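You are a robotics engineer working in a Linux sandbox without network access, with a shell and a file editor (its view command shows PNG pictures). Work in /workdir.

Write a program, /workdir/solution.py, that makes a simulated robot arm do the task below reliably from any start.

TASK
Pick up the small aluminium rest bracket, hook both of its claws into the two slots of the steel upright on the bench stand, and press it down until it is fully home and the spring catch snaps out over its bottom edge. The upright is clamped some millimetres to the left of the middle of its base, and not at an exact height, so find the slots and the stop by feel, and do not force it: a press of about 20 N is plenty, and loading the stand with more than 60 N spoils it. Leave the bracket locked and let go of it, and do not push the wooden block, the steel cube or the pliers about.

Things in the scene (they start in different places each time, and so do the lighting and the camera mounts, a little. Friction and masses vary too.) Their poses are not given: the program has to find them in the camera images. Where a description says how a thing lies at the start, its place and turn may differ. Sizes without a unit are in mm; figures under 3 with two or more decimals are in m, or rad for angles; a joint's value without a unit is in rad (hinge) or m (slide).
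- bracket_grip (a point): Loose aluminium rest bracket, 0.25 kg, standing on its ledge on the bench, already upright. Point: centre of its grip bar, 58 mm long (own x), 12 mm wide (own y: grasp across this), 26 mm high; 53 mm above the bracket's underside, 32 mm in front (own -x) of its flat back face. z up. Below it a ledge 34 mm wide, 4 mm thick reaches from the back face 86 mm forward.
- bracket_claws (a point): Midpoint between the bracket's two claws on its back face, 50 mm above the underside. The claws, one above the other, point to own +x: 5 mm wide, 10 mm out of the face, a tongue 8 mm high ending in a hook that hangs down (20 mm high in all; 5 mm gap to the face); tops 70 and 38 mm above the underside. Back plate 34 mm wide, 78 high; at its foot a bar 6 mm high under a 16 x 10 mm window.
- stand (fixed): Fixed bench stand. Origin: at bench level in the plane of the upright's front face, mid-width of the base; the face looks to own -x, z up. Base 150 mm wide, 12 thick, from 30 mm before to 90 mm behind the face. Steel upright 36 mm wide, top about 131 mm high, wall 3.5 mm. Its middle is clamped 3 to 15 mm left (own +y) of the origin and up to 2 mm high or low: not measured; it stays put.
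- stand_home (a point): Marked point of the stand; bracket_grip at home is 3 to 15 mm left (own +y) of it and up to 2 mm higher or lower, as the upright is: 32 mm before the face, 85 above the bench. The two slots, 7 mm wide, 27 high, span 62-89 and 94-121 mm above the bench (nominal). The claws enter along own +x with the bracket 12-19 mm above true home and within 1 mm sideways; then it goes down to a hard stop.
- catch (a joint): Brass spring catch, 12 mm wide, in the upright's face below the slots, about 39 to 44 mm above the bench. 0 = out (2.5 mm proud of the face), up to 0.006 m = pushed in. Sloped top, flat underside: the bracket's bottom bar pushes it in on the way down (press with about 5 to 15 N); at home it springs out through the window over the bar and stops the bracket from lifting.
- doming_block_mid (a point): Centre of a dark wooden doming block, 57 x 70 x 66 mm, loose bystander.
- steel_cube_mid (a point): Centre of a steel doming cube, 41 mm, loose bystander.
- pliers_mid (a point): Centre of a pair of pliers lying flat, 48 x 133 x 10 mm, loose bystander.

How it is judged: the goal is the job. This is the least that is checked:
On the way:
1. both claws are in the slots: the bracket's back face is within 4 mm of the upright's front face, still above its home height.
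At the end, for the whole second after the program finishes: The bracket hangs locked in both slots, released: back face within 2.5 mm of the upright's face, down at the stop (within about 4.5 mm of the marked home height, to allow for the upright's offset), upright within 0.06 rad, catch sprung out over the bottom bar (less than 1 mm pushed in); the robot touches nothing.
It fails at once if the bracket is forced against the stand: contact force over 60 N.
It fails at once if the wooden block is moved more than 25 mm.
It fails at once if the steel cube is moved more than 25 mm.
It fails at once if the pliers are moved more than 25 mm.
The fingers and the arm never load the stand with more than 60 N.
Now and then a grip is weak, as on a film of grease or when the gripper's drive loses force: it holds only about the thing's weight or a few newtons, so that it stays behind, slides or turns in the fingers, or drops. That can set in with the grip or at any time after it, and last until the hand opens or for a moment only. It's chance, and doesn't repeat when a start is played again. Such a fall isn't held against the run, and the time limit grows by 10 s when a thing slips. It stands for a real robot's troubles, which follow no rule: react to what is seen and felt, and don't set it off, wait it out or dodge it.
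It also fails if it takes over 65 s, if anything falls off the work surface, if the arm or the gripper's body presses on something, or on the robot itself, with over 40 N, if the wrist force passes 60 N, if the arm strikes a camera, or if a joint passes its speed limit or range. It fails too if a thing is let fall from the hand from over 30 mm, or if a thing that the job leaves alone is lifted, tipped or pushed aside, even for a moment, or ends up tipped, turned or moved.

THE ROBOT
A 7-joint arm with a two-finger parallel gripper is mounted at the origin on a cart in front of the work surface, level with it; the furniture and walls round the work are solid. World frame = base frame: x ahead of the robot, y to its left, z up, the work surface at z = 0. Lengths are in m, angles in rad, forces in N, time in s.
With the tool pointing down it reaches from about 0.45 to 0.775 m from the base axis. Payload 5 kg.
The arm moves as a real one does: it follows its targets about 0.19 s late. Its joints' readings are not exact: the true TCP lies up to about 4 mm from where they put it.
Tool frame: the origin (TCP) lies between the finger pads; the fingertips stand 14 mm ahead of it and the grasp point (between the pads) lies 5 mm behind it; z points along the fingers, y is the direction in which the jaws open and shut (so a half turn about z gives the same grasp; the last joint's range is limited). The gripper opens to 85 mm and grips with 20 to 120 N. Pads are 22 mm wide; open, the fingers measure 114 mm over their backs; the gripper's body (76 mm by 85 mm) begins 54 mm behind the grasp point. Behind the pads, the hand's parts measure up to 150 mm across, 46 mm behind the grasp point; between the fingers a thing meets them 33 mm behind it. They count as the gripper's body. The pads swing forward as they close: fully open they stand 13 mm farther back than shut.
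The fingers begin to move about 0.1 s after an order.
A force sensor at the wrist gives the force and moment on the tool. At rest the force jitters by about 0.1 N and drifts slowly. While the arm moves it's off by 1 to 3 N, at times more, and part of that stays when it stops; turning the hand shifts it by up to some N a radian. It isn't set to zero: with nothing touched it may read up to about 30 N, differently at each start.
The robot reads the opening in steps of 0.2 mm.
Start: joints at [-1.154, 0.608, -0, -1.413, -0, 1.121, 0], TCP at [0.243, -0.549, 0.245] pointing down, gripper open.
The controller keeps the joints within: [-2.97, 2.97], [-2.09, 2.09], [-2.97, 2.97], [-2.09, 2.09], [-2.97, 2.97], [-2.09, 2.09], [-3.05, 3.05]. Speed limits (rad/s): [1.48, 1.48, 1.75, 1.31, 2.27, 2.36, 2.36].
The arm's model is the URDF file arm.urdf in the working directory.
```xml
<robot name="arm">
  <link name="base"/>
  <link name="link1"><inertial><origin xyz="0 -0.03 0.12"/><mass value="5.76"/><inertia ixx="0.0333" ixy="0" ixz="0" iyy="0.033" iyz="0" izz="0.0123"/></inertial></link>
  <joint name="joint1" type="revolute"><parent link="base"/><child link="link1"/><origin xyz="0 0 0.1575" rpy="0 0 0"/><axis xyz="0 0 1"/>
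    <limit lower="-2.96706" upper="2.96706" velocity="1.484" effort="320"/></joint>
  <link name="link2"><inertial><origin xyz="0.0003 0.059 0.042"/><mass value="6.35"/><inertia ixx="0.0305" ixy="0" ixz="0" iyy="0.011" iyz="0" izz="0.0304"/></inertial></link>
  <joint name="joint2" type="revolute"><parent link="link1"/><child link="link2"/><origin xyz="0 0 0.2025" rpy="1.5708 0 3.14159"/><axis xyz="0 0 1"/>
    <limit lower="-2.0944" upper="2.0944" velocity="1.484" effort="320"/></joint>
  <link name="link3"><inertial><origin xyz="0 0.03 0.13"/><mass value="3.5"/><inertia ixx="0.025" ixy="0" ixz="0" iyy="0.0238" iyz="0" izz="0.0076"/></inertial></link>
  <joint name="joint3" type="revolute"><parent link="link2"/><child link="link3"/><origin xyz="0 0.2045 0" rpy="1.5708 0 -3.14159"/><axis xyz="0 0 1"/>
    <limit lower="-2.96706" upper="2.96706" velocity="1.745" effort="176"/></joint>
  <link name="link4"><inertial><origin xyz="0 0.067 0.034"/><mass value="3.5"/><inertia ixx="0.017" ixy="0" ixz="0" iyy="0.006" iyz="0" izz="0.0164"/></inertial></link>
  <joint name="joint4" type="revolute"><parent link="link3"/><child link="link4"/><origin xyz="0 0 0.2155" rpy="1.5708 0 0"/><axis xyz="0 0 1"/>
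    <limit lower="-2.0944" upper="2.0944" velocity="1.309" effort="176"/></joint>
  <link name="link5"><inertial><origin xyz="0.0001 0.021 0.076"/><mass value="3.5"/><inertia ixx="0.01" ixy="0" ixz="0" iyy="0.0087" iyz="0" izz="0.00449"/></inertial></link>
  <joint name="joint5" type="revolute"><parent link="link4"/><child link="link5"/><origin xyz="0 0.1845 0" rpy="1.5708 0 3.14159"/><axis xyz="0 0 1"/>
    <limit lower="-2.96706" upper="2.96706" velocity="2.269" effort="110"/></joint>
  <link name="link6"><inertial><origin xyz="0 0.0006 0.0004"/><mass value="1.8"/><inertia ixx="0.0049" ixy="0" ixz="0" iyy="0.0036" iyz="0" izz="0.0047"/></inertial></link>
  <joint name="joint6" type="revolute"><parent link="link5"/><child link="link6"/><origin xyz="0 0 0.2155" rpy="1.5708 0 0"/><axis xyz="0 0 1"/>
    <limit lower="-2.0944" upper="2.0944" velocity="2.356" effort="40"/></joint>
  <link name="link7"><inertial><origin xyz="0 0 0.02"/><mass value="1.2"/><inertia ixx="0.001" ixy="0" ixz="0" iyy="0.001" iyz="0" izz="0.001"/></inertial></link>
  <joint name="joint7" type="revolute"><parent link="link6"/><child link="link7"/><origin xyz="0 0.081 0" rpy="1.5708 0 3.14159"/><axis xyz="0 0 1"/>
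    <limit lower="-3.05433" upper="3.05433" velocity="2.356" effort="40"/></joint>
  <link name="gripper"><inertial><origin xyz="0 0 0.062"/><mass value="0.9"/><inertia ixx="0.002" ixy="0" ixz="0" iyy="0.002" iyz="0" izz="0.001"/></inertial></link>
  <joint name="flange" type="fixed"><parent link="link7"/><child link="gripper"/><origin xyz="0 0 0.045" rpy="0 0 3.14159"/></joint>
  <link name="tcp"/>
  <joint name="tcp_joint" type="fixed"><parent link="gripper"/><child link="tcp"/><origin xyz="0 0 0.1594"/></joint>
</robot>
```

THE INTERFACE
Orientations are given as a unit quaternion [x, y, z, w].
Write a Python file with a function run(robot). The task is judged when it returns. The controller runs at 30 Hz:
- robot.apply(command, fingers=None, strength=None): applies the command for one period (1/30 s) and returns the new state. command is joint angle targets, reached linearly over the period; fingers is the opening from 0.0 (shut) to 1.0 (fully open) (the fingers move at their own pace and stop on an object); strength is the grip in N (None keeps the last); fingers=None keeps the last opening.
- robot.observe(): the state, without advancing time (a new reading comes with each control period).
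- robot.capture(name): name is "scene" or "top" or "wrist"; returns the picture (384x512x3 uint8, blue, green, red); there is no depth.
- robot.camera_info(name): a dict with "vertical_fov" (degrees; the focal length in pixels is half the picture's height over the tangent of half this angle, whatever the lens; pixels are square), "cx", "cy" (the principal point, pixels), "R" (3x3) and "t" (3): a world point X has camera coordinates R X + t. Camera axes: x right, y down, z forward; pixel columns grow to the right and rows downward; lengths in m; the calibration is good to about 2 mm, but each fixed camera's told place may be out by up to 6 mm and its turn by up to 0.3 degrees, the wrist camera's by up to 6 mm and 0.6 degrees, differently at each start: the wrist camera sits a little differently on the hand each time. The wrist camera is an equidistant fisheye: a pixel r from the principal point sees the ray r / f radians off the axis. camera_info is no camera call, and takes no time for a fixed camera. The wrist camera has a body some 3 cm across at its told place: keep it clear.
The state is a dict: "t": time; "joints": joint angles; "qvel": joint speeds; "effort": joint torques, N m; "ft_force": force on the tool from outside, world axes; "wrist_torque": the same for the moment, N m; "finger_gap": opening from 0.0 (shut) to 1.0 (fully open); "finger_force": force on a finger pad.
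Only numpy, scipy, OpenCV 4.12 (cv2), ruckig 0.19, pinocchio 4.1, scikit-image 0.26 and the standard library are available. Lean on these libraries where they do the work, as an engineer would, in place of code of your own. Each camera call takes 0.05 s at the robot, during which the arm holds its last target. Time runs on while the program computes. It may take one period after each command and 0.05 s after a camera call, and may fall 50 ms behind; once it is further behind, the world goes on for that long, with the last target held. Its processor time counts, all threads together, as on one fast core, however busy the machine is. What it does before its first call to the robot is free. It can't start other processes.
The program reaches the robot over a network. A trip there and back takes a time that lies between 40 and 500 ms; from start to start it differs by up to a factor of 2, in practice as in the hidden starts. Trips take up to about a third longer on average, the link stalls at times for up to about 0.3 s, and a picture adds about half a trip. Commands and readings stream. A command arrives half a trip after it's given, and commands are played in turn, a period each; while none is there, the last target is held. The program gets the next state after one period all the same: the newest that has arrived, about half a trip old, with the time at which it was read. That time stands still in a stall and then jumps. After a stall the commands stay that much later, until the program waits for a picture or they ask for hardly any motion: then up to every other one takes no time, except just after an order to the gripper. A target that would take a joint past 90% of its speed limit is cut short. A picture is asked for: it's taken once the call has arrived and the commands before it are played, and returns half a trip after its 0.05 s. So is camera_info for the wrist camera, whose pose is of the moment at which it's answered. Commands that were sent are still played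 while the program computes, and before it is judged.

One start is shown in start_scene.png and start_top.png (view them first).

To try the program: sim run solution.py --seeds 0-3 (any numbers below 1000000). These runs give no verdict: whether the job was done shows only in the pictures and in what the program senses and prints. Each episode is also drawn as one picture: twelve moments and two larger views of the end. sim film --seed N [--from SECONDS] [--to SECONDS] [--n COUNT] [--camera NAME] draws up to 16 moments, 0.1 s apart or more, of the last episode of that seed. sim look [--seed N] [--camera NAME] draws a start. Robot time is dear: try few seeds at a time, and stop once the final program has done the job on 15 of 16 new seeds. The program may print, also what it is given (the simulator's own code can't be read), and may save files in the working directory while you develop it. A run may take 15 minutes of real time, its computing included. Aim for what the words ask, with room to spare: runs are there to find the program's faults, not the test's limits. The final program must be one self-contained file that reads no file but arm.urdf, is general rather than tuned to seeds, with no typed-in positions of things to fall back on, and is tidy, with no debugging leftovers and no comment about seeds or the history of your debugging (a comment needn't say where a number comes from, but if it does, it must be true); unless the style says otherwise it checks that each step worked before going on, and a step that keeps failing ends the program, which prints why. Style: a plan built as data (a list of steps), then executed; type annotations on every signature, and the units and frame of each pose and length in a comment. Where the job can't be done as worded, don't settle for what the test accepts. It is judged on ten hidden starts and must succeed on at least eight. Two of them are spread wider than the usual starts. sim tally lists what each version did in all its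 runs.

View /workdir/start_scene.png

View /workdir/start_top.png

```bash
cd /workdir; ls -la; sim --help; sim run --help; sim look --help; sim film --help; nproc; python3 --version
```

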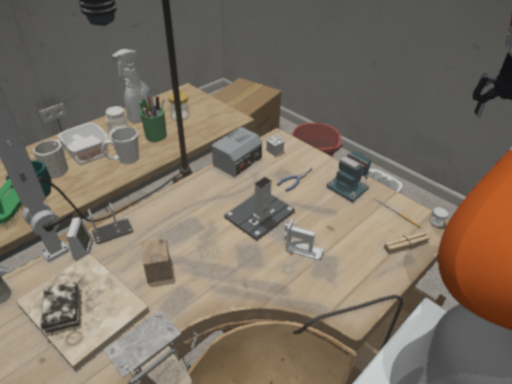

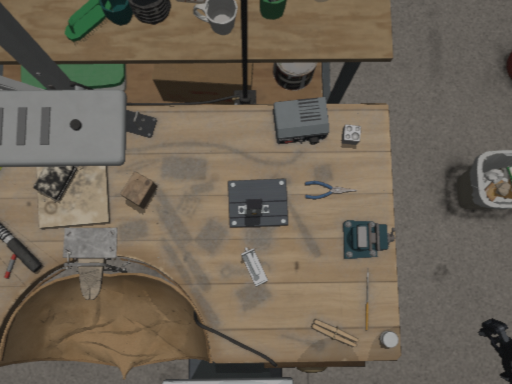

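```text
total 468
drwxr-xr-x  3 agent agent   4096 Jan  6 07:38 .
drwxr-xr-x 23 root  root    4096 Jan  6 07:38 ..
-rw-r--r--  1 agent agent   3293 Jan  1  1970 arm.urdf
drwxr-xr-x  2 agent agent   4096 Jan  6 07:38 pics
-rw-r--r--  1 agent agent 221360 Jan  1  1970 start_scene.png
-rw-r--r--  1 agent agent 235087 Jan  1  1970 start_top.png
usage: sim [-h] {run,look,film,tally} ...

positional arguments:
  {run,look,film,tally}

options:
  -h, --help            show this help message and exit
usage: sim run [-h] [--seeds SEEDS] [--film] program

positional arguments:
  program

options:
  -h, --help     show this help message and exit
  --seeds SEEDS
  --film
usage: sim look [-h] [--seed SEED] [--camera CAMERA]

options:
  -h, --help       show this help message and exit
  --seed SEED
  --camera CAMERA
usage: sim film [-h] [--seed SEED] [--from START] [--to STOP] [--n N]
                [--camera CAMERA]

options:
  -h, --help       show this help message and exit
  --seed SEED
  --from START
  --to STOP
  --n N
  --camera CAMERA
4
Python 3.13.15
```

```bash
cd /workdir; cat arm.urdf | head -5; ls pics; sim tally; for s in 0 1 2 3; do sim look --seed $s; done; sim look --seed 0 --camera wrist; ls pics
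```

```text
<robot name="arm">
  <link name="base"/>
  <link name="link1"><inertial><origin xyz="0 -0.03 0.12"/><mass value="5.76"/><inertia ixx="0.0333" ixy="0" ixz="0" iyy="0.033" iyz="0" izz="0.0123"/></inertial></link>
  <joint name="joint1" type="revolute"><parent link="base"/><child link="link1"/><origin xyz="0 0 0.1575" rpy="0 0 0"/><axis xyz="0 0 1"/>
    <limit lower="-2.96706" upper="2.96706" velocity="1.484" effort="320"/></joint>
no runs yet
picture: /workdir/pics/look_1.png
picture: /workdir/pics/look_2.png
picture: /workdir/pics/look_3.png
picture: /workdir/pics/look_4.png
picture: /workdir/pics/look_5.png
look_1.png
look_2.png
look_3.png
look_4.png
look_5.png
```

```bash
cd /workdir; python3 -c "
import cv2,numpy as np
for i in range(1,6): print(cv2.imread(f'pics/look_{i}.png').shape)
"; for s in 0 1 2 3 4 5 6 7; do sim look --seed $s --camera top; done
```

View /workdir/pics/look_1.png

View /workdir/pics/look_5.png

```text
(384, 512, 3)
(384, 512, 3)
(384, 512, 3)
(384, 512, 3)
(384, 512, 3)
picture: /workdir/pics/look_6.png
picture: /workdir/pics/look_7.png
picture: /workdir/pics/look_8.png
picture: /workdir/pics/look_9.png
picture: /workdir/pics/look_10.png
picture: /workdir/pics/look_11.png
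picture: /workdir/pics/look_12.png
picture: /workdir/pics/look_13.png
```

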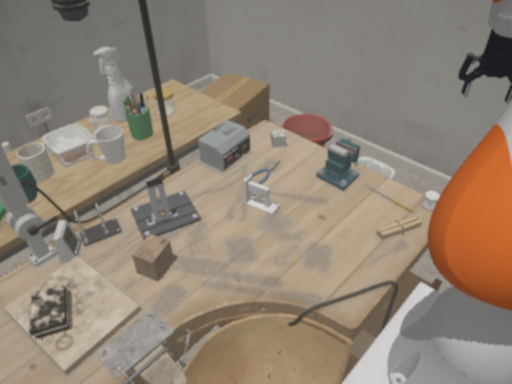

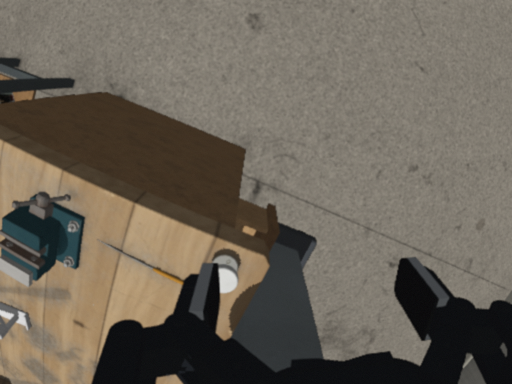

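```bash
cd /workdir; python3 -c "
import cv2,numpy as np
ims=[cv2.resize(cv2.imread(f'pics/look_{i}.png')[90:330,110:410],None,fx=1.7,fy=1.7,interpolation=cv2.INTER_CUBIC) for i in range(6,14)]
cv2.imwrite('m.png',np.vstack([np.hstack(ims[:4]),np.hstack(ims[4:])]))
"
```

View /workdir/m.png

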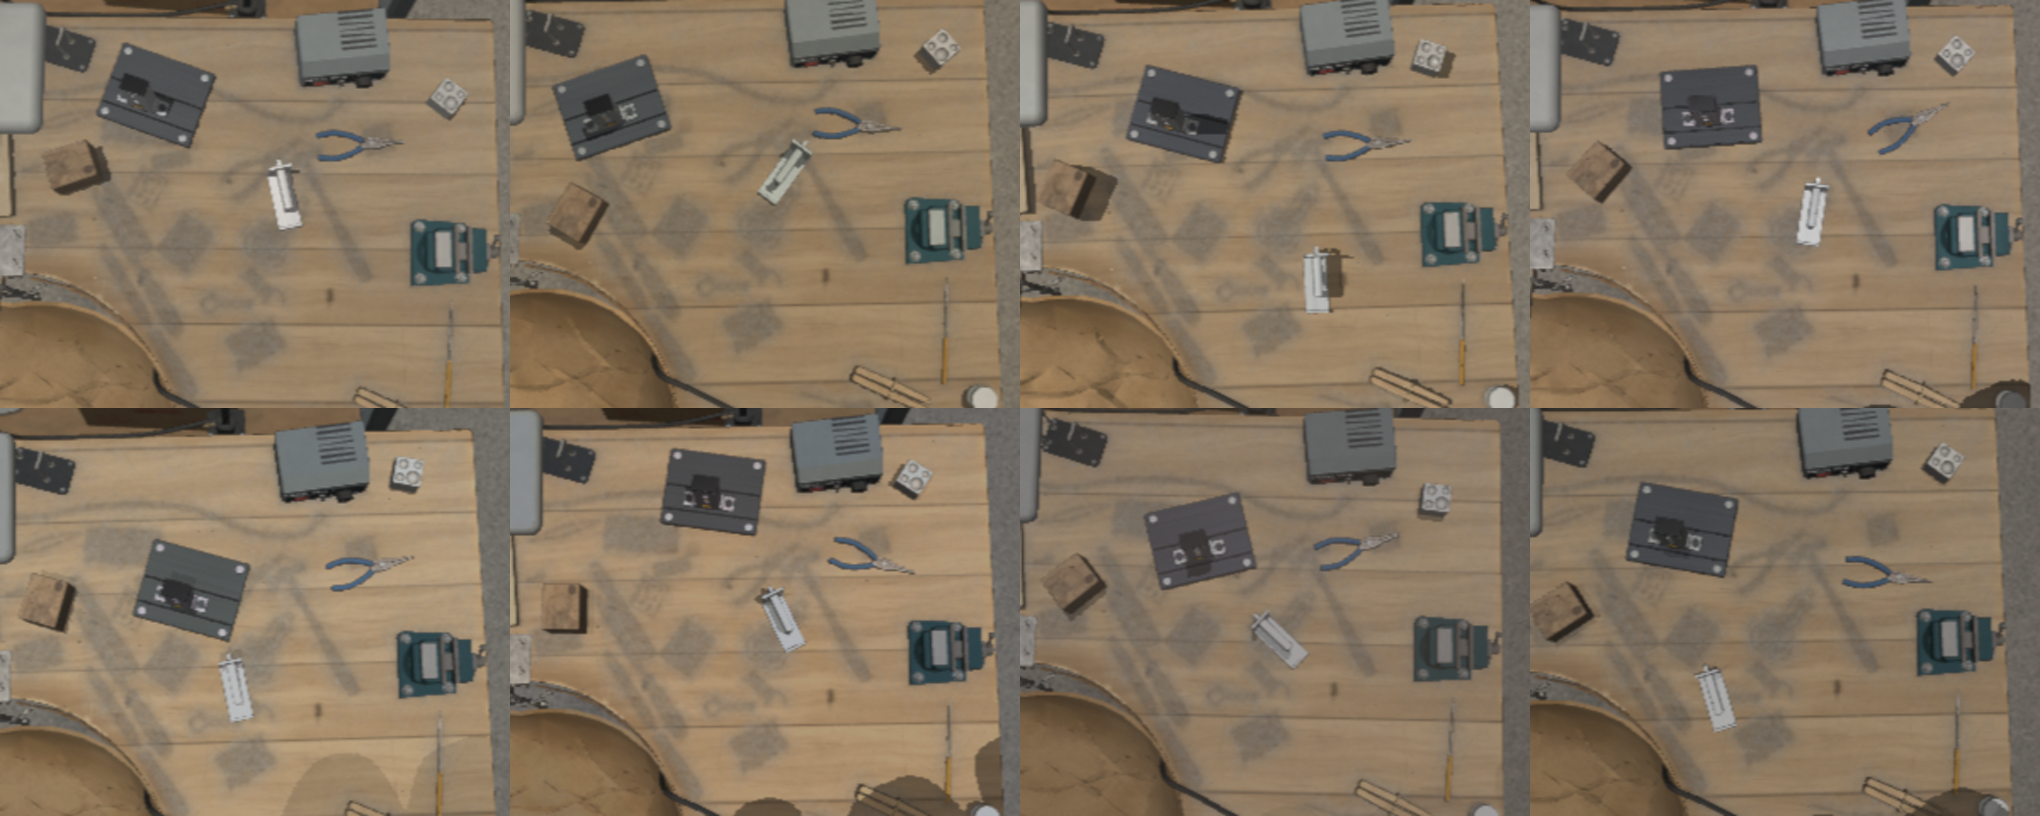

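```bash
mkdir -p /workdir/dev && cd /workdir && cat > dev/explore.py <<'EOF'
import numpy as np, pinocchio as pin, pickle, cv2
from scipy.spatial.transform import Rotation as Rot
np.set_printoptions(precision=4,suppress=True,linewidth=150)
M=pin.buildModelFromUrdf('arm.urdf'); D=M.createData(); F=M.getFrameId('tcp')
def fk(q):
    pin.framesForwardKinematics(M,D,np.array(q)); return D.oMf[F].homogeneous.copy()
def ik(T,q):
    q=np.array(q)
    for _ in range(100):
        c=fk(q); e=np.r_[T[:3,3]-c[:3,3],pin.log3(T[:3,:3]@c[:3,:3].T)]
        if np.abs(e).max()<1e-6: break
        J=pin.computeFrameJacobian(M,D,q,F,pin.LOCAL_WORLD_ALIGNED)[:,[0,1,3,4,5,6]]
        d=np.linalg.solve(J,e); q[[0,1,3,4,5,6]]+=d*min(1,0.3/np.abs(d).max())
    return q
def pose(p,yaw,tilt=0):
    T=np.eye(4); T[:3,:3]=(Rot.from_euler('z',yaw)*Rot.from_euler('y',np.pi+tilt)).as_matrix(); T[:3,3]=p; return T
def run(robot):
    s=robot.observe(); print(s); q=np.array(s['joints']); print(fk(q))
    out={}
    for n in ['top','scene','wrist']:
        out[n]=(robot.capture(n),robot.camera_info(n)); print(n,out[n][1],robot.observe()['t'])
    i=out['wrist'][1]; C=np.eye(4); C[:3,:3]=i['R']; C[:3,3]=i['t']
    print('cam in tool',np.linalg.inv(fk(q))@np.linalg.inv(C))
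    log=[]
    views=[]
    for p,y,t in [((.55,0,.25),0,0),((.58,-0.03,.16),0,0),((.6,.1,.22),0,0),((.6,.1,.17),0,0)]:
        g=ik(pose(p,y,t),q); print(g)
        n=int(30*max(1,np.abs(g-q).max()/0.7))
        for k in range(1,n+20):
            u=min(1,k/n); c=q+(g-q)*(3*u*u-2*u**3); s=robot.apply(c); log.append((c,s))
        q=g
        views.append((robot.capture('wrist'),robot.camera_info('wrist'),robot.observe())); print(s['t'],robot.observe()['t'],s['ft_force'],s['wrist_torque'],s['joints']-q)
    pickle.dump((out,views,log),open('/workdir/dev/ex0.pkl','wb'))
EOF
sim run dev/explore.py --seeds 0; ls dev pics
```

```text
seed 0: ran (12.53 s)
  peaks (forces smoothed over 0.04 s; joint_speed as a share of its limit): {'wrist_N': 1.1, 'joint_speed': 0.44}
  printed:
    {'t': 0.0, 'joints': array([-1.154 ,  0.6078,  0.    , -1.4132,  0.    ,  1.1206,  0.    ]), 'qvel': array([-0.001 , -0.0005, -0.0008, -0.0001,  0.0003,  0.0014,  0.0002]), 'effort': array([ -0.0327, -58.0575,  -0.5185,  23.9512,  -0.6558,  -0.0096,   0.0304]), 'ft_force': array([  7.6975,  14.7897, -24.7724]), 'wrist_torque': array([ 0.4739, -0.0284,  0.1288]), 'finger_force': 0.0, 'finger_gap': 1.000983606557377}
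    [[ 0.4048 -0.9144  0.      0.2429]
     [-0.9144 -0.4048  0.     -0.5486]
     [ 0.     -0.     -1.      0.2453]
     [ 0.      0.      0.      1.    ]]
    top {'vertical_fov': 38.863403604734955, 'cx': 253.9685974876594, 'cy': 194.48663793748733, 'R': array([[ 0.0026, -1.    ,  0.0019],
           [-0.9922, -0.0029, -0.1246],
           [ 0.1246, -0.0016, -0.9922]]), 't': array([-0.0506,  0.5989,  1.318 ])} 0.1
    scene {'vertical_fov': 48.70856432664446, 'cx': 253.86199074369085, 'cy': 188.89901177830723, 'R': array([[-0.7329, -0.68  , -0.0206],
           [-0.437 ,  0.4938, -0.7518],
           [ 0.5214, -0.542 , -0.6591]]), 't': array([0.3581, 0.3404, 0.7609])} 0.2167
    wrist {'vertical_fov': 60.43919941381597, 'cx': 258.3246240093337, 'cy': 191.88315006551042, 'R': array([[-0.9142, -0.4052,  0.0007],
           [-0.3841,  0.8671,  0.3172],
           [-0.1291,  0.2897, -0.9484]]), 't': array([0.0215, 0.5264, 0.5707])} 0.4
    cam in tool [[ 0.0004 -0.9484 -0.3172  0.0802]
     [ 1.      0.0002  0.0008 -0.022 ]
     [-0.0007 -0.3172  0.9484 -0.129 ]
     [ 0.      0.      0.      1.    ]]
    [-0.      0.4966  0.     -1.5801 -0.      1.0648  3.1416]
    5.4917 5.7333 [  9.4068  10.6672 -24.6322] [ 0.6081 -0.3434  0.0684] [-0.      0.      0.      0.      0.      0.     -0.0873]
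    [-0.0517  0.6754  0.     -1.5464 -0.      0.9198  3.0899]
    7.3583 7.5333 [  9.3268  10.9556 -24.9744] [ 0.6089 -0.3663  0.0657] [ 0.     -0.     -0.     -0.      0.      0.     -0.0356]
    [ 0.1651  0.6533  0.     -1.4071 -0.      1.0812  3.3067]
    9.1667 9.3417 [  9.3556  11.158  -24.8619] [ 0.6218 -0.3082  0.0938] [-0.0004  0.      0.     -0.0003 -0.     -0.0003 -0.2524]
    [ 0.1651  0.715   0.     -1.4434 -0.      0.9832  3.3067]
    10.975 11.2083 [  9.5646  11.288  -24.6347] [ 0.6219 -0.3213  0.0983] [-0.     -0.0002  0.      0.0001 -0.      0.0004 -0.2524]
seed 0 drawn, picture: /workdir/pics/film_1_0.png
1 run
dev:
ex0.pkl
explore.py

pics:
film_1_0.png
look_1.png
look_10.png
look_11.png
look_12.png
look_13.png
look_2.png
look_3.png
look_4.png
look_5.png
look_6.png
look_7.png
look_8.png
look_9.png
```

```bash
cd /workdir; python3 -c "
import pickle,cv2,numpy as np
o,v,l=pickle.load(open('dev/ex0.pkl','rb'))
ims=[cv2.resize(x[0],None,fx=2,fy=2,interpolation=cv2.INTER_CUBIC) for x in v]
cv2.imwrite('m.png',np.vstack([np.hstack(ims[:2]),np.hstack(ims[2:])]))
for c,s in l[::3][:80]: print(round(s['t'],3),c[0].round(3),s['joints'][0].round(3),s['ft_force'].round(1))
"
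```

View /workdir/m.png

```text
0.433 -1.154 -1.154 [  7.7  14.8 -24.8]
0.533 -1.151 -1.154 [  7.6  14.9 -24.7]
0.633 -1.145 -1.153 [  7.5  14.7 -25. ]
0.717 -1.136 -1.152 [  7.1  14.7 -25. ]
0.833 -1.124 -1.146 [  7.2  14.8 -24.4]
0.933 -1.109 -1.141 [  7.1  14.4 -25.6]
1.033 -1.091 -1.132 [  7.4  15.  -24.4]
1.142 -1.071 -1.118 [  7.5  14.9 -25. ]
1.242 -1.048 -1.103 [  6.9  15.  -25. ]
1.333 -1.024 -1.087 [  6.8  14.7 -25. ]
1.442 -0.997 -1.064 [  7.9  13.9 -25. ]
1.533 -0.969 -1.043 [  7.   14.9 -25.1]
1.642 -0.939 -1.016 [  8.6  14.4 -23.8]
1.733 -0.907 -0.992 [  8.8  14.9 -25.1]
1.842 -0.874 -0.961 [  8.2  14.3 -25.2]
1.933 -0.839 -0.933 [  9.2  14.5 -24.5]
2.042 -0.804 -0.898 [  9.3  14.4 -25.2]
2.142 -0.768 -0.865 [  8.2  14.8 -24.8]
2.233 -0.73 -0.833 [  8.6  14.5 -24.6]
2.342 -0.693 -0.795 [  9.4  14.6 -25.1]
2.442 -0.654 -0.758 [  9.2  14.6 -25.8]
2.533 -0.616 -0.724 [  7.3  13.5 -24.5]
2.642 -0.577 -0.683 [  9.5  13.5 -25. ]
2.742 -0.538 -0.645 [  9.8  14.4 -26. ]
2.833 -0.5 -0.609 [  9.9  14.  -25. ]
2.933 -0.461 -0.571 [ 10.1  13.8 -24.6]
3.042 -0.424 -0.529 [  9.6  13.2 -23.9]
3.142 -0.386 -0.49 [  9.7  12.6 -24.7]
3.233 -0.35 -0.455 [ 10.4  12.2 -25.5]
3.333 -0.315 -0.418 [ 10.2  12.2 -25.4]
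3.442 -0.28 -0.378 [  9.7  12.4 -24.1]
3.542 -0.247 -0.342 [ 10.3  12.  -26.1]
3.633 -0.215 -0.309 [  9.3  11.9 -26.1]
3.742 -0.185 -0.273 [  9.4  11.7 -25. ]
3.842 -0.157 -0.24 [ 10.1  12.  -24.6]
3.942 -0.13 -0.209 [  9.4  12.2 -25.8]
4.033 -0.106 -0.181 [  9.1  11.9 -24.4]
4.133 -0.083 -0.153 [  9.8   9.9 -25. ]
4.242 -0.063 -0.125 [  9.8  10.9 -24.2]
4.342 -0.045 -0.101 [  9.   11.  -25.5]
4.433 -0.03 -0.081 [  9.2  11.6 -24.8]
4.542 -0.018 -0.06 [  9.8  12.  -25.2]
4.633 -0.009 -0.044 [  9.6  11.5 -25. ]
4.733 -0.003 -0.03 [  9.6  10.9 -24.6]
4.833 -0.0 -0.018 [  9.4  11.2 -25.1]
4.942 -0.0 -0.009 [  9.5  11.5 -24.8]
5.033 -0.0 -0.004 [  9.4  11.1 -24.9]
5.133 -0.0 -0.001 [  9.   10.8 -25. ]
5.242 -0.0 -0.0 [  9.2  10.7 -24.7]
5.333 -0.0 -0.0 [  9.2  10.7 -24.7]
5.433 -0.0 -0.0 [  9.2  10.9 -24.9]
5.758 -0.0 -0.0 [  9.3  10.7 -24.8]
5.867 -0.003 -0.0 [  9.2  10.8 -24.5]
5.958 -0.007 -0.0 [  9.2  11.  -24.3]
6.058 -0.013 -0.002 [  9.3  11.4 -24.2]
6.158 -0.021 -0.006 [  8.7  11.4 -24. ]
6.267 -0.028 -0.012 [  8.5  10.7 -24.7]
6.358 -0.036 -0.018 [  9.3  10.8 -24.4]
6.467 -0.043 -0.026 [  8.7  10.7 -24.6]
6.567 -0.048 -0.033 [  8.7  10.2 -25.3]
6.658 -0.051 -0.04 [ 10.4  11.1 -25.2]
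6.767 -0.052 -0.046 [  9.3  10.3 -25.8]
6.858 -0.052 -0.049 [  9.5  10.7 -25.3]
6.95 -0.052 -0.051 [  9.1  10.8 -24.8]
7.058 -0.052 -0.051 [  9.2  10.8 -25. ]
7.167 -0.052 -0.052 [  9.2  11.1 -24.6]
7.258 -0.052 -0.052 [  9.1  11.  -24.8]
7.358 -0.052 -0.052 [  9.3  11.  -25. ]
7.633 -0.046 -0.052 [  9.3  10.9 -24.7]
7.742 -0.029 -0.051 [  9.1  10.6 -25.1]
7.842 -0.005 -0.045 [  9.3  10.  -25. ]
7.933 0.025 -0.033 [  9.1  11.1 -25. ]
8.042 0.057 -0.012 [  9.3  10.7 -25.4]
8.142 0.089 0.012 [  8.7  10.4 -24.9]
8.233 0.118 0.036 [  9.4  10.7 -24.3]
8.342 0.143 0.066 [  9.2  10.6 -23.9]
8.433 0.159 0.09 [  9.   10.7 -24.7]
8.533 0.165 0.115 [  9.8  12.6 -25.2]
8.633 0.165 0.135 [  9.7  11.1 -25.2]
8.733 0.165 0.149 [ 10.4  12.3 -24.2]
```

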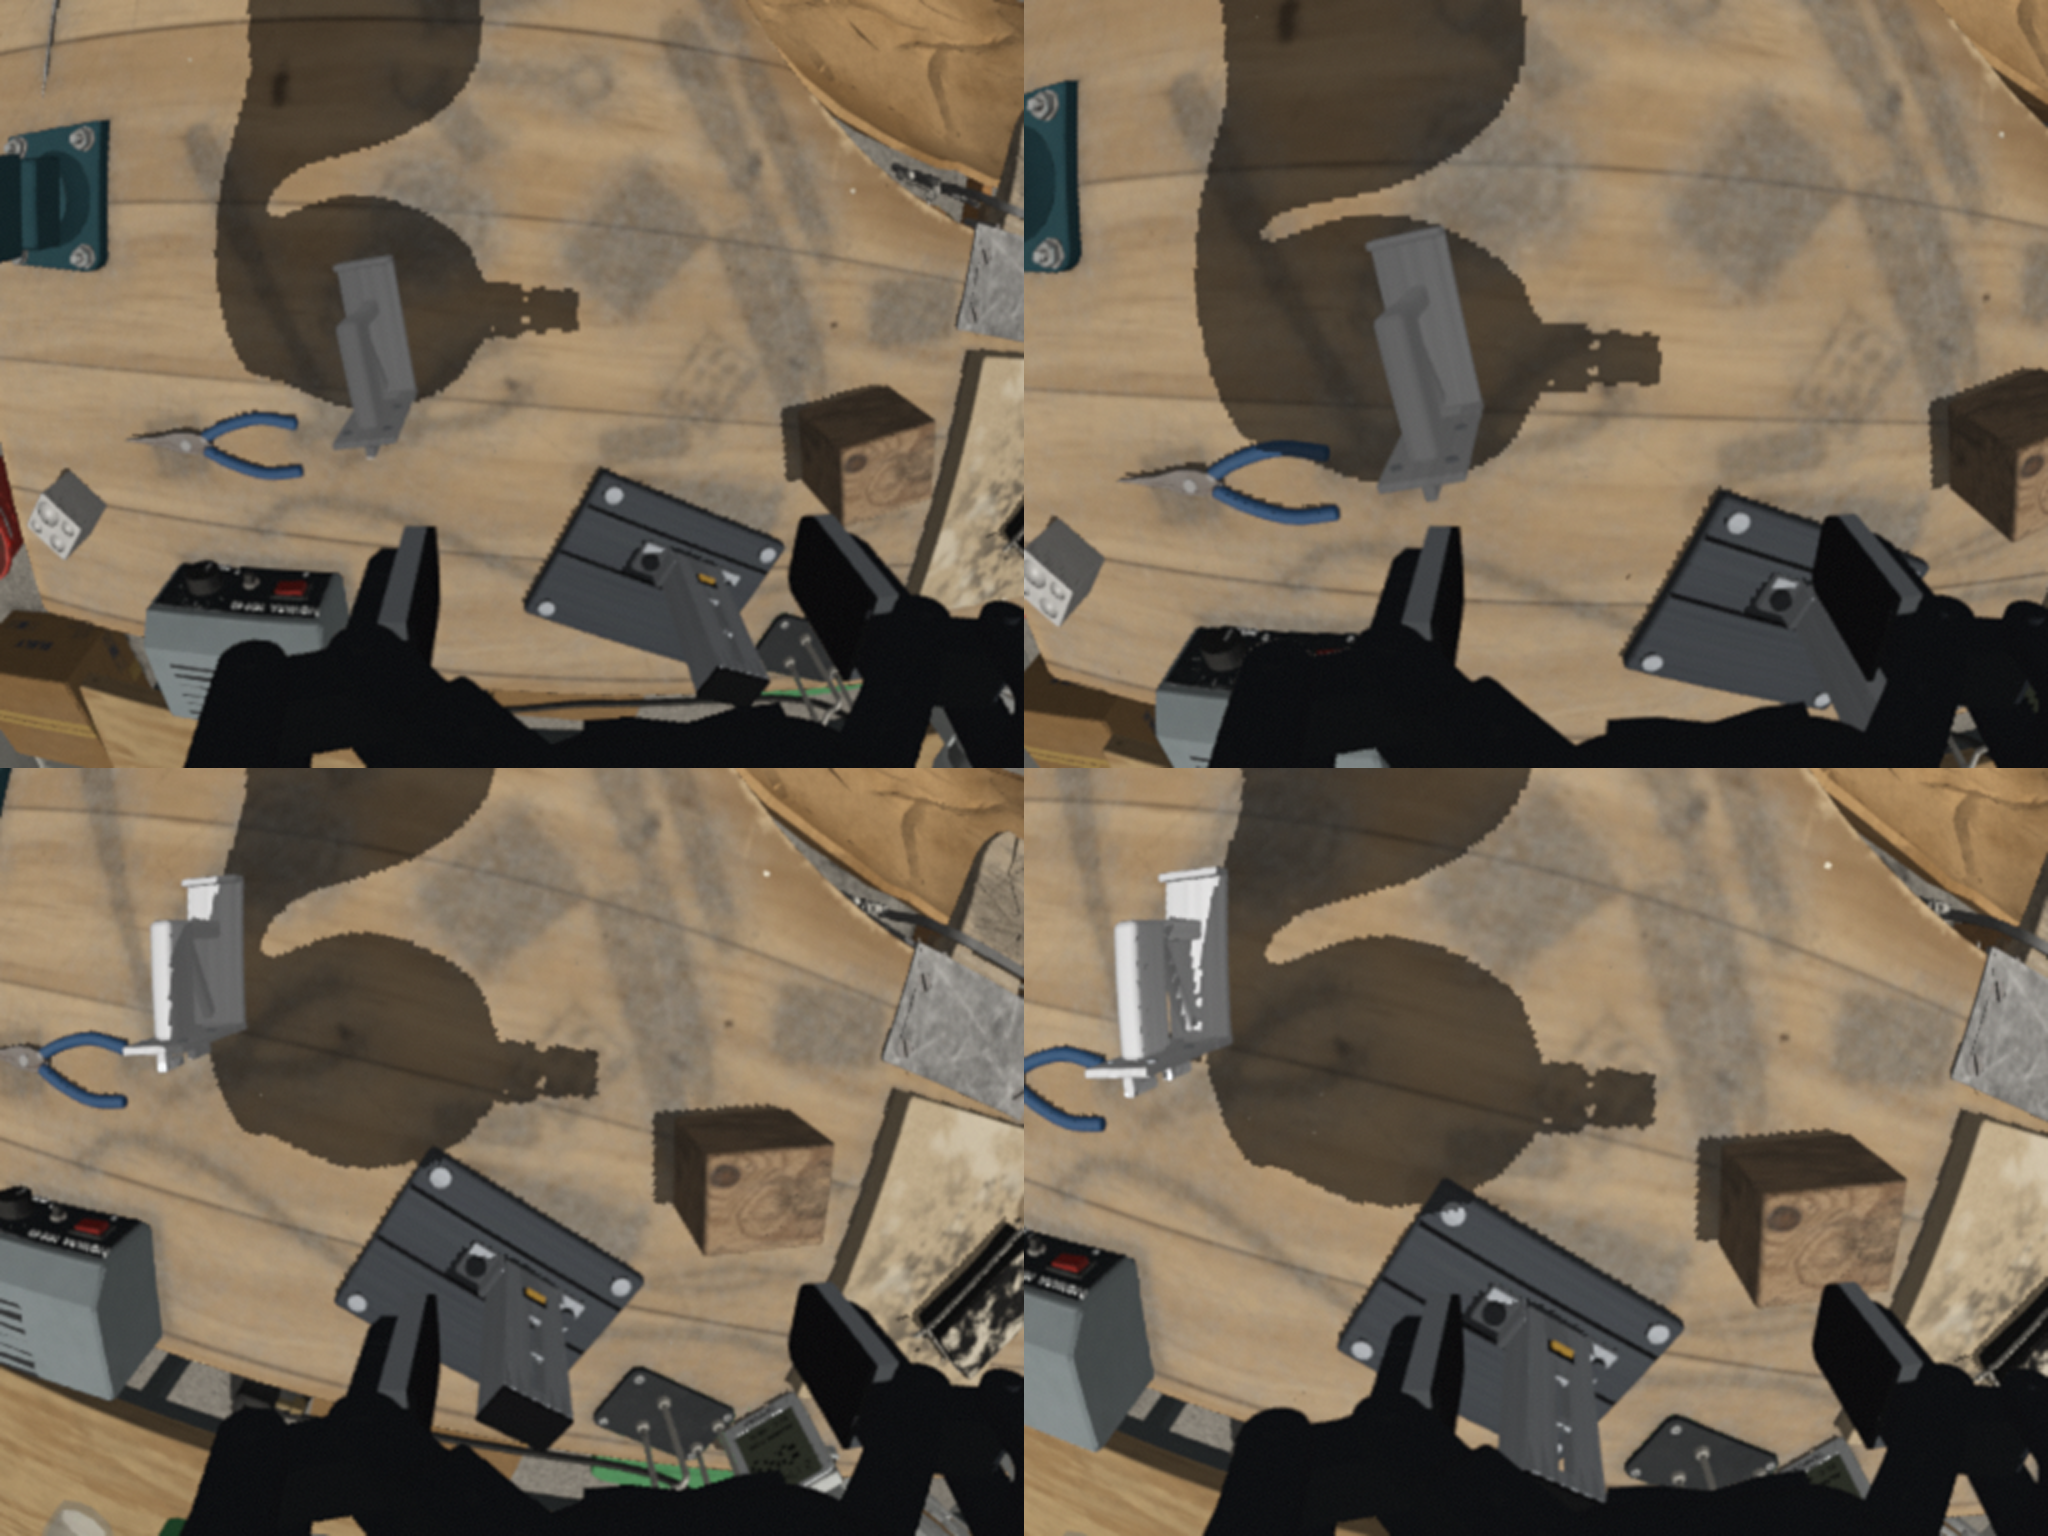

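```bash
cd /workdir; mkdir -p dev/top; for s in $(seq 0 39); do f=$(sim look --seed $s --camera top | awk '{print $2}'); mv $f dev/top/$s.png; done
cat > dev/t1.py <<'EOF'
import pickle,cv2,numpy as np
ims=[cv2.imread(f'dev/top/{s}.png')[100:330,120:380] for s in range(40)]
cv2.imwrite('m.png',np.vstack([np.hstack(ims[i*8:i*8+8]) for i in range(5)]))
def chroma(im):
    f=cv2.GaussianBlur(im.astype(np.float32),(0,0),0.6)+2
    return np.log(f[...,2]/f[...,0])
o,v,l=pickle.load(open('dev/ex0.pkl','rb'))
a=[np.clip(128+chroma(x[0])*200,0,255).astype(np.uint8) for x in v]+[np.clip(128+chroma(cv2.imread(f'dev/top/{s}.png'))*200,0,255).astype(np.uint8) for s in (1,6)]
cv2.imwrite('m2.png',np.vstack([np.hstack(a[:3]),np.hstack(a[3:])]))
EOF
python3 dev/t1.py
```

View /workdir/m.png

View /workdir/m2.png

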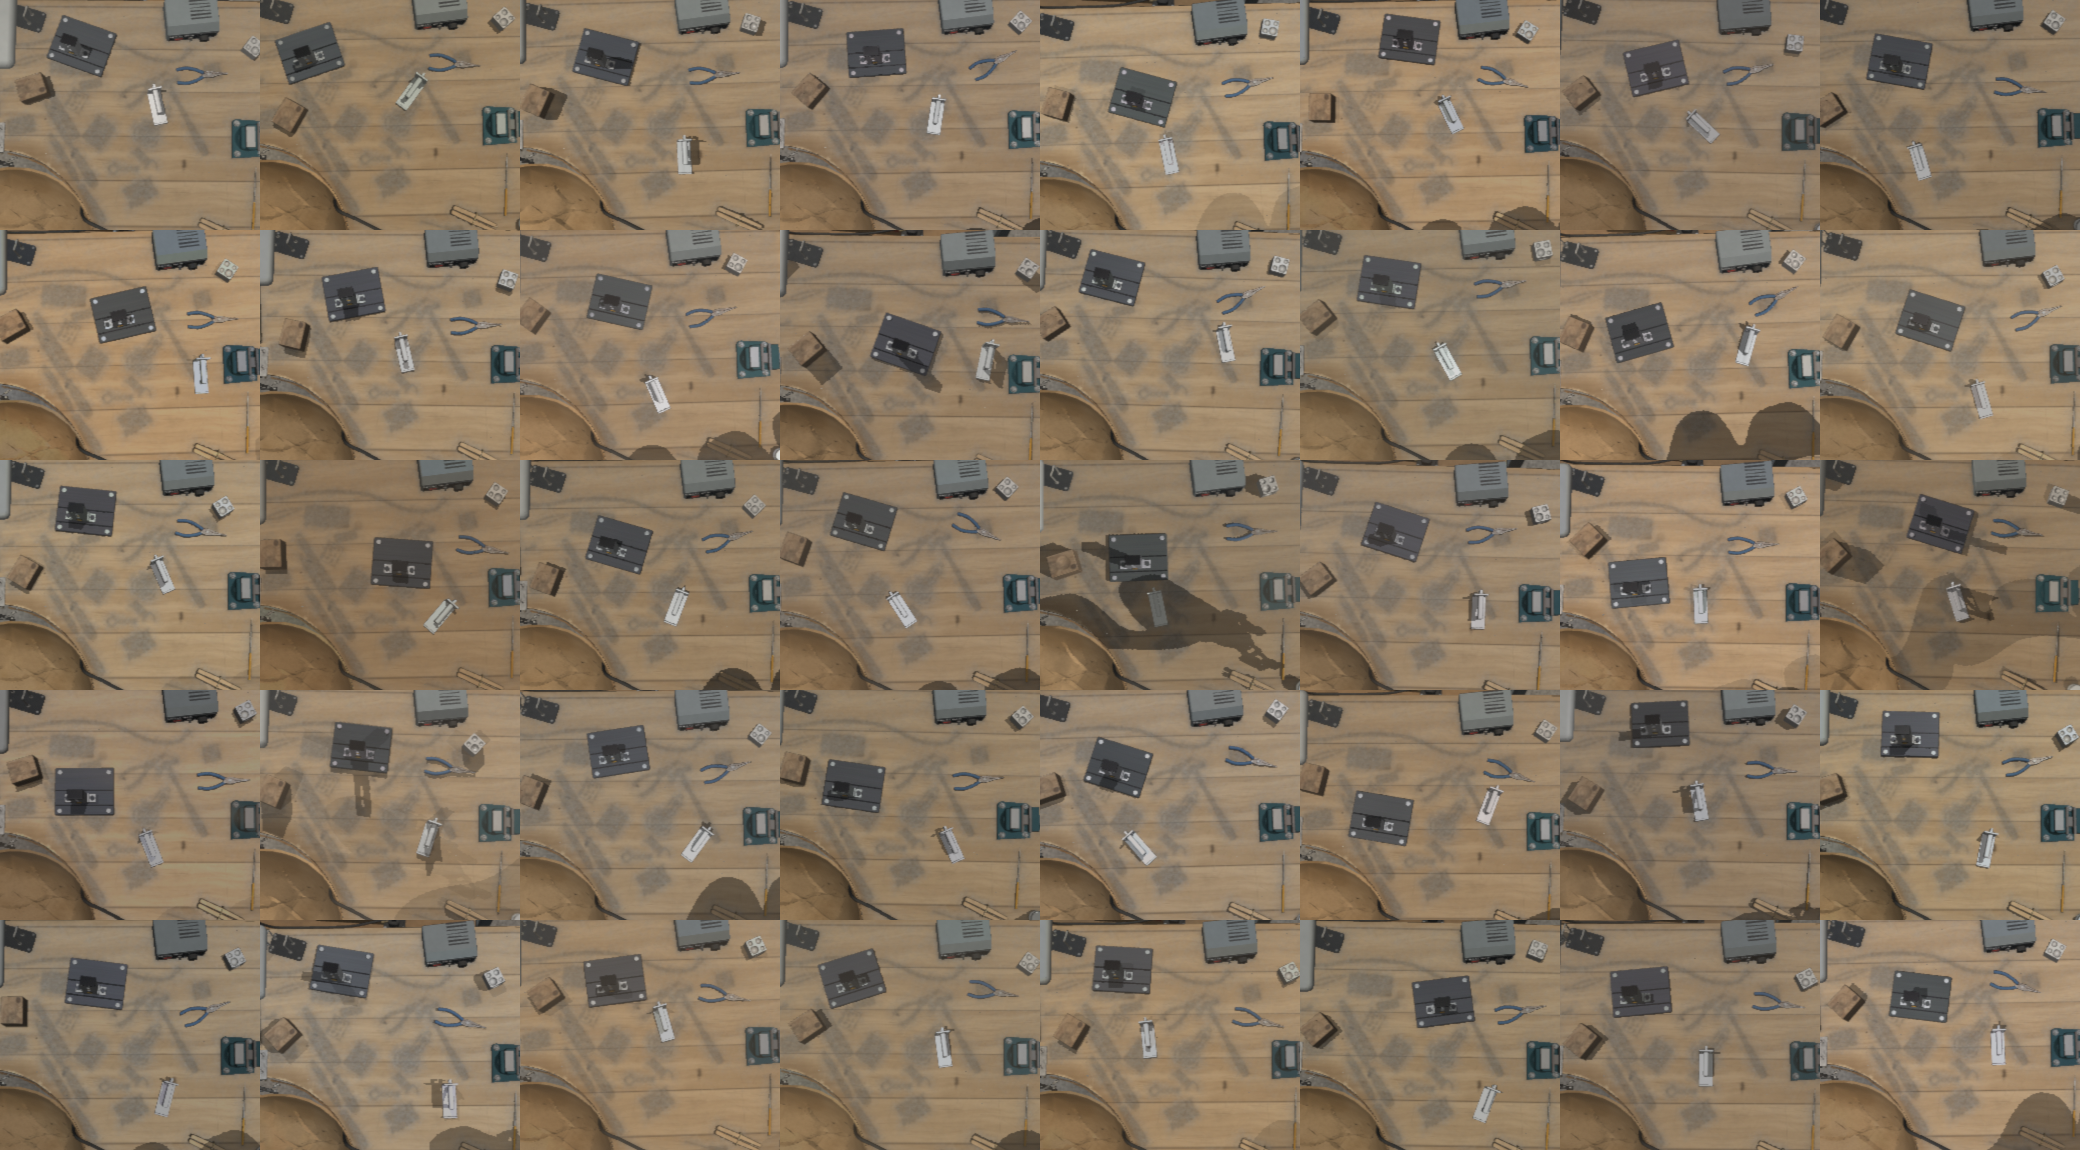

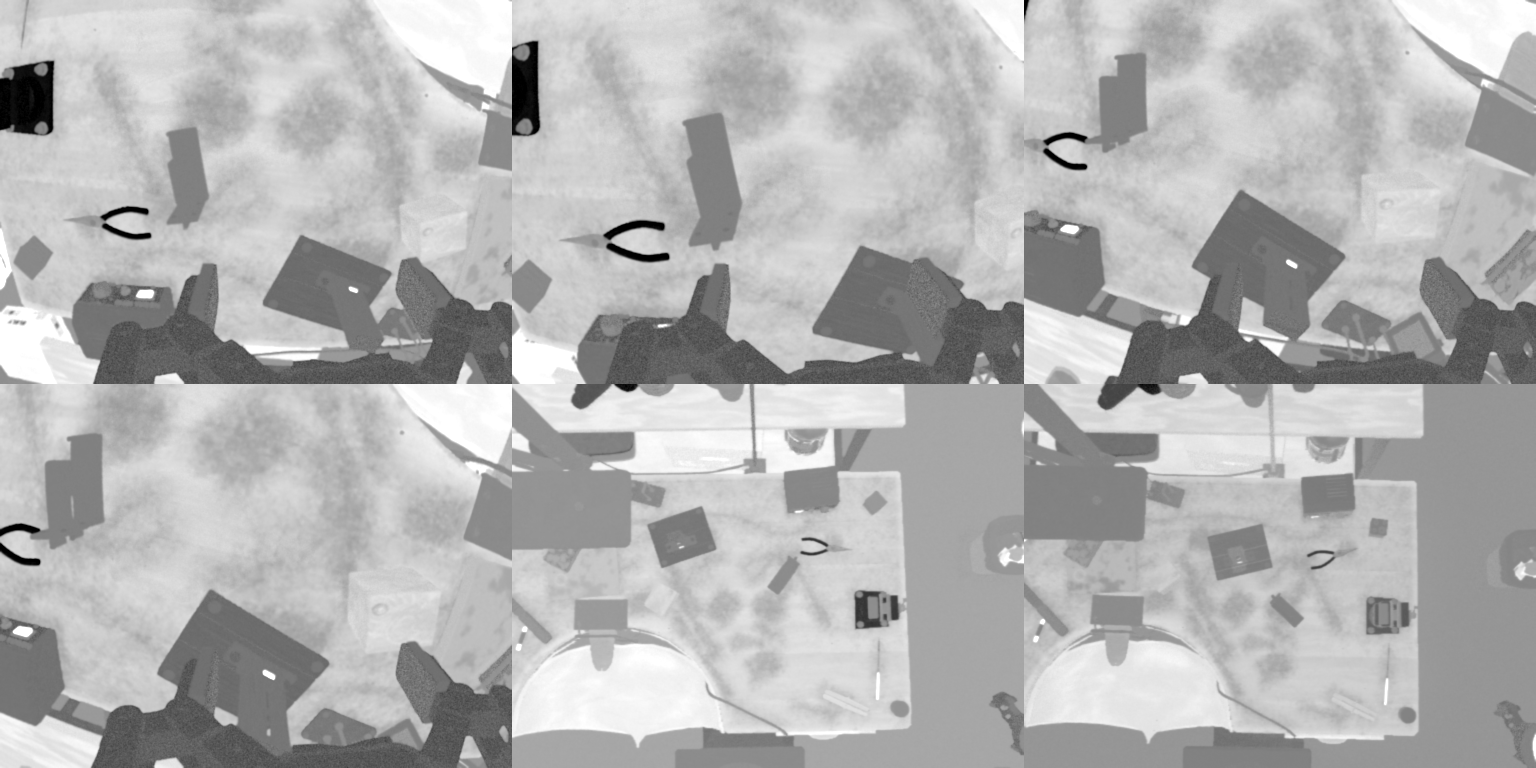

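```bash
cd /workdir; cat > dev/coarse.py <<'EOF'
import numpy as np, cv2
def chroma(im):
    f=im.astype(np.float32)+2
    return np.log(f[...,2]/f[...,0])
RES=0.003; X0,Y0=0.30,-0.45; NX,NY=190,300
def plan(im,info,z):
    f=192/np.tan(np.radians(info['vertical_fov'])/2)
    x,y=np.meshgrid(X0+RES*np.arange(NX),Y0+RES*np.arange(NY),indexing='ij')
    P=np.stack([x,y,np.full_like(x,z)],-1)@np.array(info['R']).T+info['t']
    return cv2.remap(im,(f*P[...,0]/P[...,2]+info['cx']).astype(np.float32),(f*P[...,1]/P[...,2]+info['cy']).astype(np.float32),cv2.INTER_LINEAR,borderMode=cv2.BORDER_REPLICATE)
def rect(m,L,W,rim):
    n=int(np.hypot(L/2+rim,W/2+rim)/RES)+1
    x,y=np.meshgrid(RES*np.arange(-n,n+1),RES*np.arange(-n,n+1),indexing='ij')
    best=[]
    for a in np.radians(np.arange(-90,90,4)):
        u=np.abs(x*np.cos(a)+y*np.sin(a))-L/2; v=np.abs(-x*np.sin(a)+y*np.cos(a))-W/2
        d=np.maximum(u,v); i=np.clip(.5-d/RES,0,1); o=np.clip(.5-(d-rim)/RES,0,1)-i
        s=cv2.filter2D(m,-1,(i/i.sum()-o/o.sum()).astype(np.float32),borderType=cv2.BORDER_REPLICATE)
        k=np.unravel_index(s.argmax(),s.shape); best.append((s[k],X0+RES*k[0],Y0+RES*k[1],a))
    return max(best)
def find(im,info):
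    c=chroma(im); w=np.median(plan(c,info,0)[40:150,60:240])
    m=np.clip((w-0.15-c)/0.25,0,1).astype(np.float32)
    return rect(plan(m,info,0.012),.12,.15,.012), rect(plan(m,info,0.02),.092,.036,.012)
if __name__=='__main__':
    import pickle,time
    o,v,l=pickle.load(open('dev/ex0.pkl','rb'))
    for s in range(40):
        t=time.time();a,b=find(cv2.imread(f'dev/top/{s}.png'),o['top'][1]); print(s,np.round(a,3),np.round(b,3),round(time.time()-t,2))
EOF
python3 dev/coarse.py
```

```text
0 [ 0.723  0.729  0.087 -0.314] [ 0.659  0.492 -0.312 -0.035] 0.24
1 [0.885 0.711 0.168 0.314] [ 0.63   0.525 -0.288  0.035] 0.23
2 [ 0.848  0.699  0.075 -0.244] [ 0.67   0.519 -0.297  0.035] 0.22
3 [0.729 0.711 0.048 0.105] [ 0.66   0.513 -0.303  0.035] 0.23
4 [ 0.763  0.597  0.033 -0.244] [ 0.658  0.486 -0.291  0.035] 0.23
5 [ 0.784  0.747  0.015 -0.105] [ 0.78   0.552 -0.087  0.454] 0.22
6 [0.527 0.672 0.051 0.244] [ 0.535  0.51  -0.285 -0.035] 0.23
7 [ 0.804  0.69   0.093 -0.175] [ 0.656  0.519 -0.276 -0.035] 0.23
8 [ 0.831  0.63  -0.021  0.244] [ 0.814  0.477 -0.213  0.035] 0.22
9 [0.837 0.681 0.057 0.175] [ 0.659  0.504 -0.309 -0.035] 0.21
10 [ 0.587  0.663  0.039 -0.244] [ 0.634  0.516 -0.273  0.035] 0.22
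11 [ 0.757  0.552 -0.027 -0.314] [ 0.64   0.477 -0.303  0.035] 0.23
12 [ 0.783  0.723  0.111 -0.244] [ 0.671  0.495 -0.282 -0.035] 0.25
13 [ 0.636  0.714  0.069 -0.175] [ 0.619  0.522 -0.306  0.035] 0.23
14 [0.719 0.582 0.09  0.314] [ 0.643  0.492 -0.303  0.035] 0.24
15 [ 0.546  0.615  0.012 -0.314] [ 0.506  0.504 -0.306  0.035] 0.25
16 [ 0.754  0.717  0.075 -0.105] [ 0.651  0.51  -0.3   -0.035] 0.24
17 [ 0.631  0.582 -0.069 -0.105] [ 0.632  0.45  -0.165 -0.733] 0.23
18 [ 0.765  0.63   0.042 -0.314] [ 0.651  0.507 -0.306  0.035] 0.23
19 [ 0.558  0.804 -0.165  0.175] [ 0.643  0.507 -0.291  0.035] 0.23
20 [0.631 0.594 0.042 0.035] [ 0.453  0.51  -0.282  0.035] 0.25
21 [ 0.525  0.663  0.051 -0.314] [ 0.655  0.48  -0.279 -0.035] 0.23
22 [0.866 0.531 0.09  0.105] [ 0.722  0.474 -0.066  0.035] 0.23
23 [ 0.828  0.681 -0.015 -0.314] [ 0.67   0.504 -0.27  -0.035] 0.23
24 [0.784 0.585 0.078 0.035] [ 0.565  0.444 -0.09   0.384] 0.23
25 [ 0.512  0.699  0.036 -0.105] [ 0.606  0.507 -0.279 -0.035] 0.22
26 [0.652 0.687 0.045 0.175] [ 0.623  0.498 -0.288  0.035] 0.23
27 [ 0.771  0.6    0.105 -0.175] [ 0.666  0.513 -0.273 -0.035] 0.23
28 [ 0.704  0.648  0.093 -0.314] [ 0.665  0.507 -0.279  0.035] 0.23
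29 [ 0.737  0.516  0.084 -0.175] [ 0.642  0.486 -0.297 -0.035] 0.23
30 [0.514 0.759 0.039 0.035] [ 0.663  0.51  -0.297  0.035] 0.23
31 [ 0.824  0.735  0.066 -0.035] [ 0.654  0.507 -0.285 -0.035] 0.23
32 [ 0.783  0.684  0.048 -0.105] [ 0.666  0.498 -0.282  0.035] 0.23
33 [ 0.725  0.714  0.087 -0.175] [ 0.663  0.48  -0.309  0.035] 0.23
34 [ 0.55   0.846 -0.174  0.175] [ 0.675  0.582 -0.072  0.244] 0.23
35 [ 0.535  0.81  -0.18   0.105] [ 0.632  0.516 -0.12   0.105] 0.24
36 [ 0.689  0.72   0.084 -0.035] [0.67  0.54  0.015 0.105] 0.23
37 [ 0.804  0.636 -0.072  0.105] [ 0.657  0.489 -0.297 -0.035] 0.23
38 [0.627 0.66  0.09  0.105] [ 0.608  0.486 -0.306  0.035] 0.23
39 [ 0.755  0.651  0.039 -0.105] [ 0.643  0.519 -0.309 -0.035] 0.23
```

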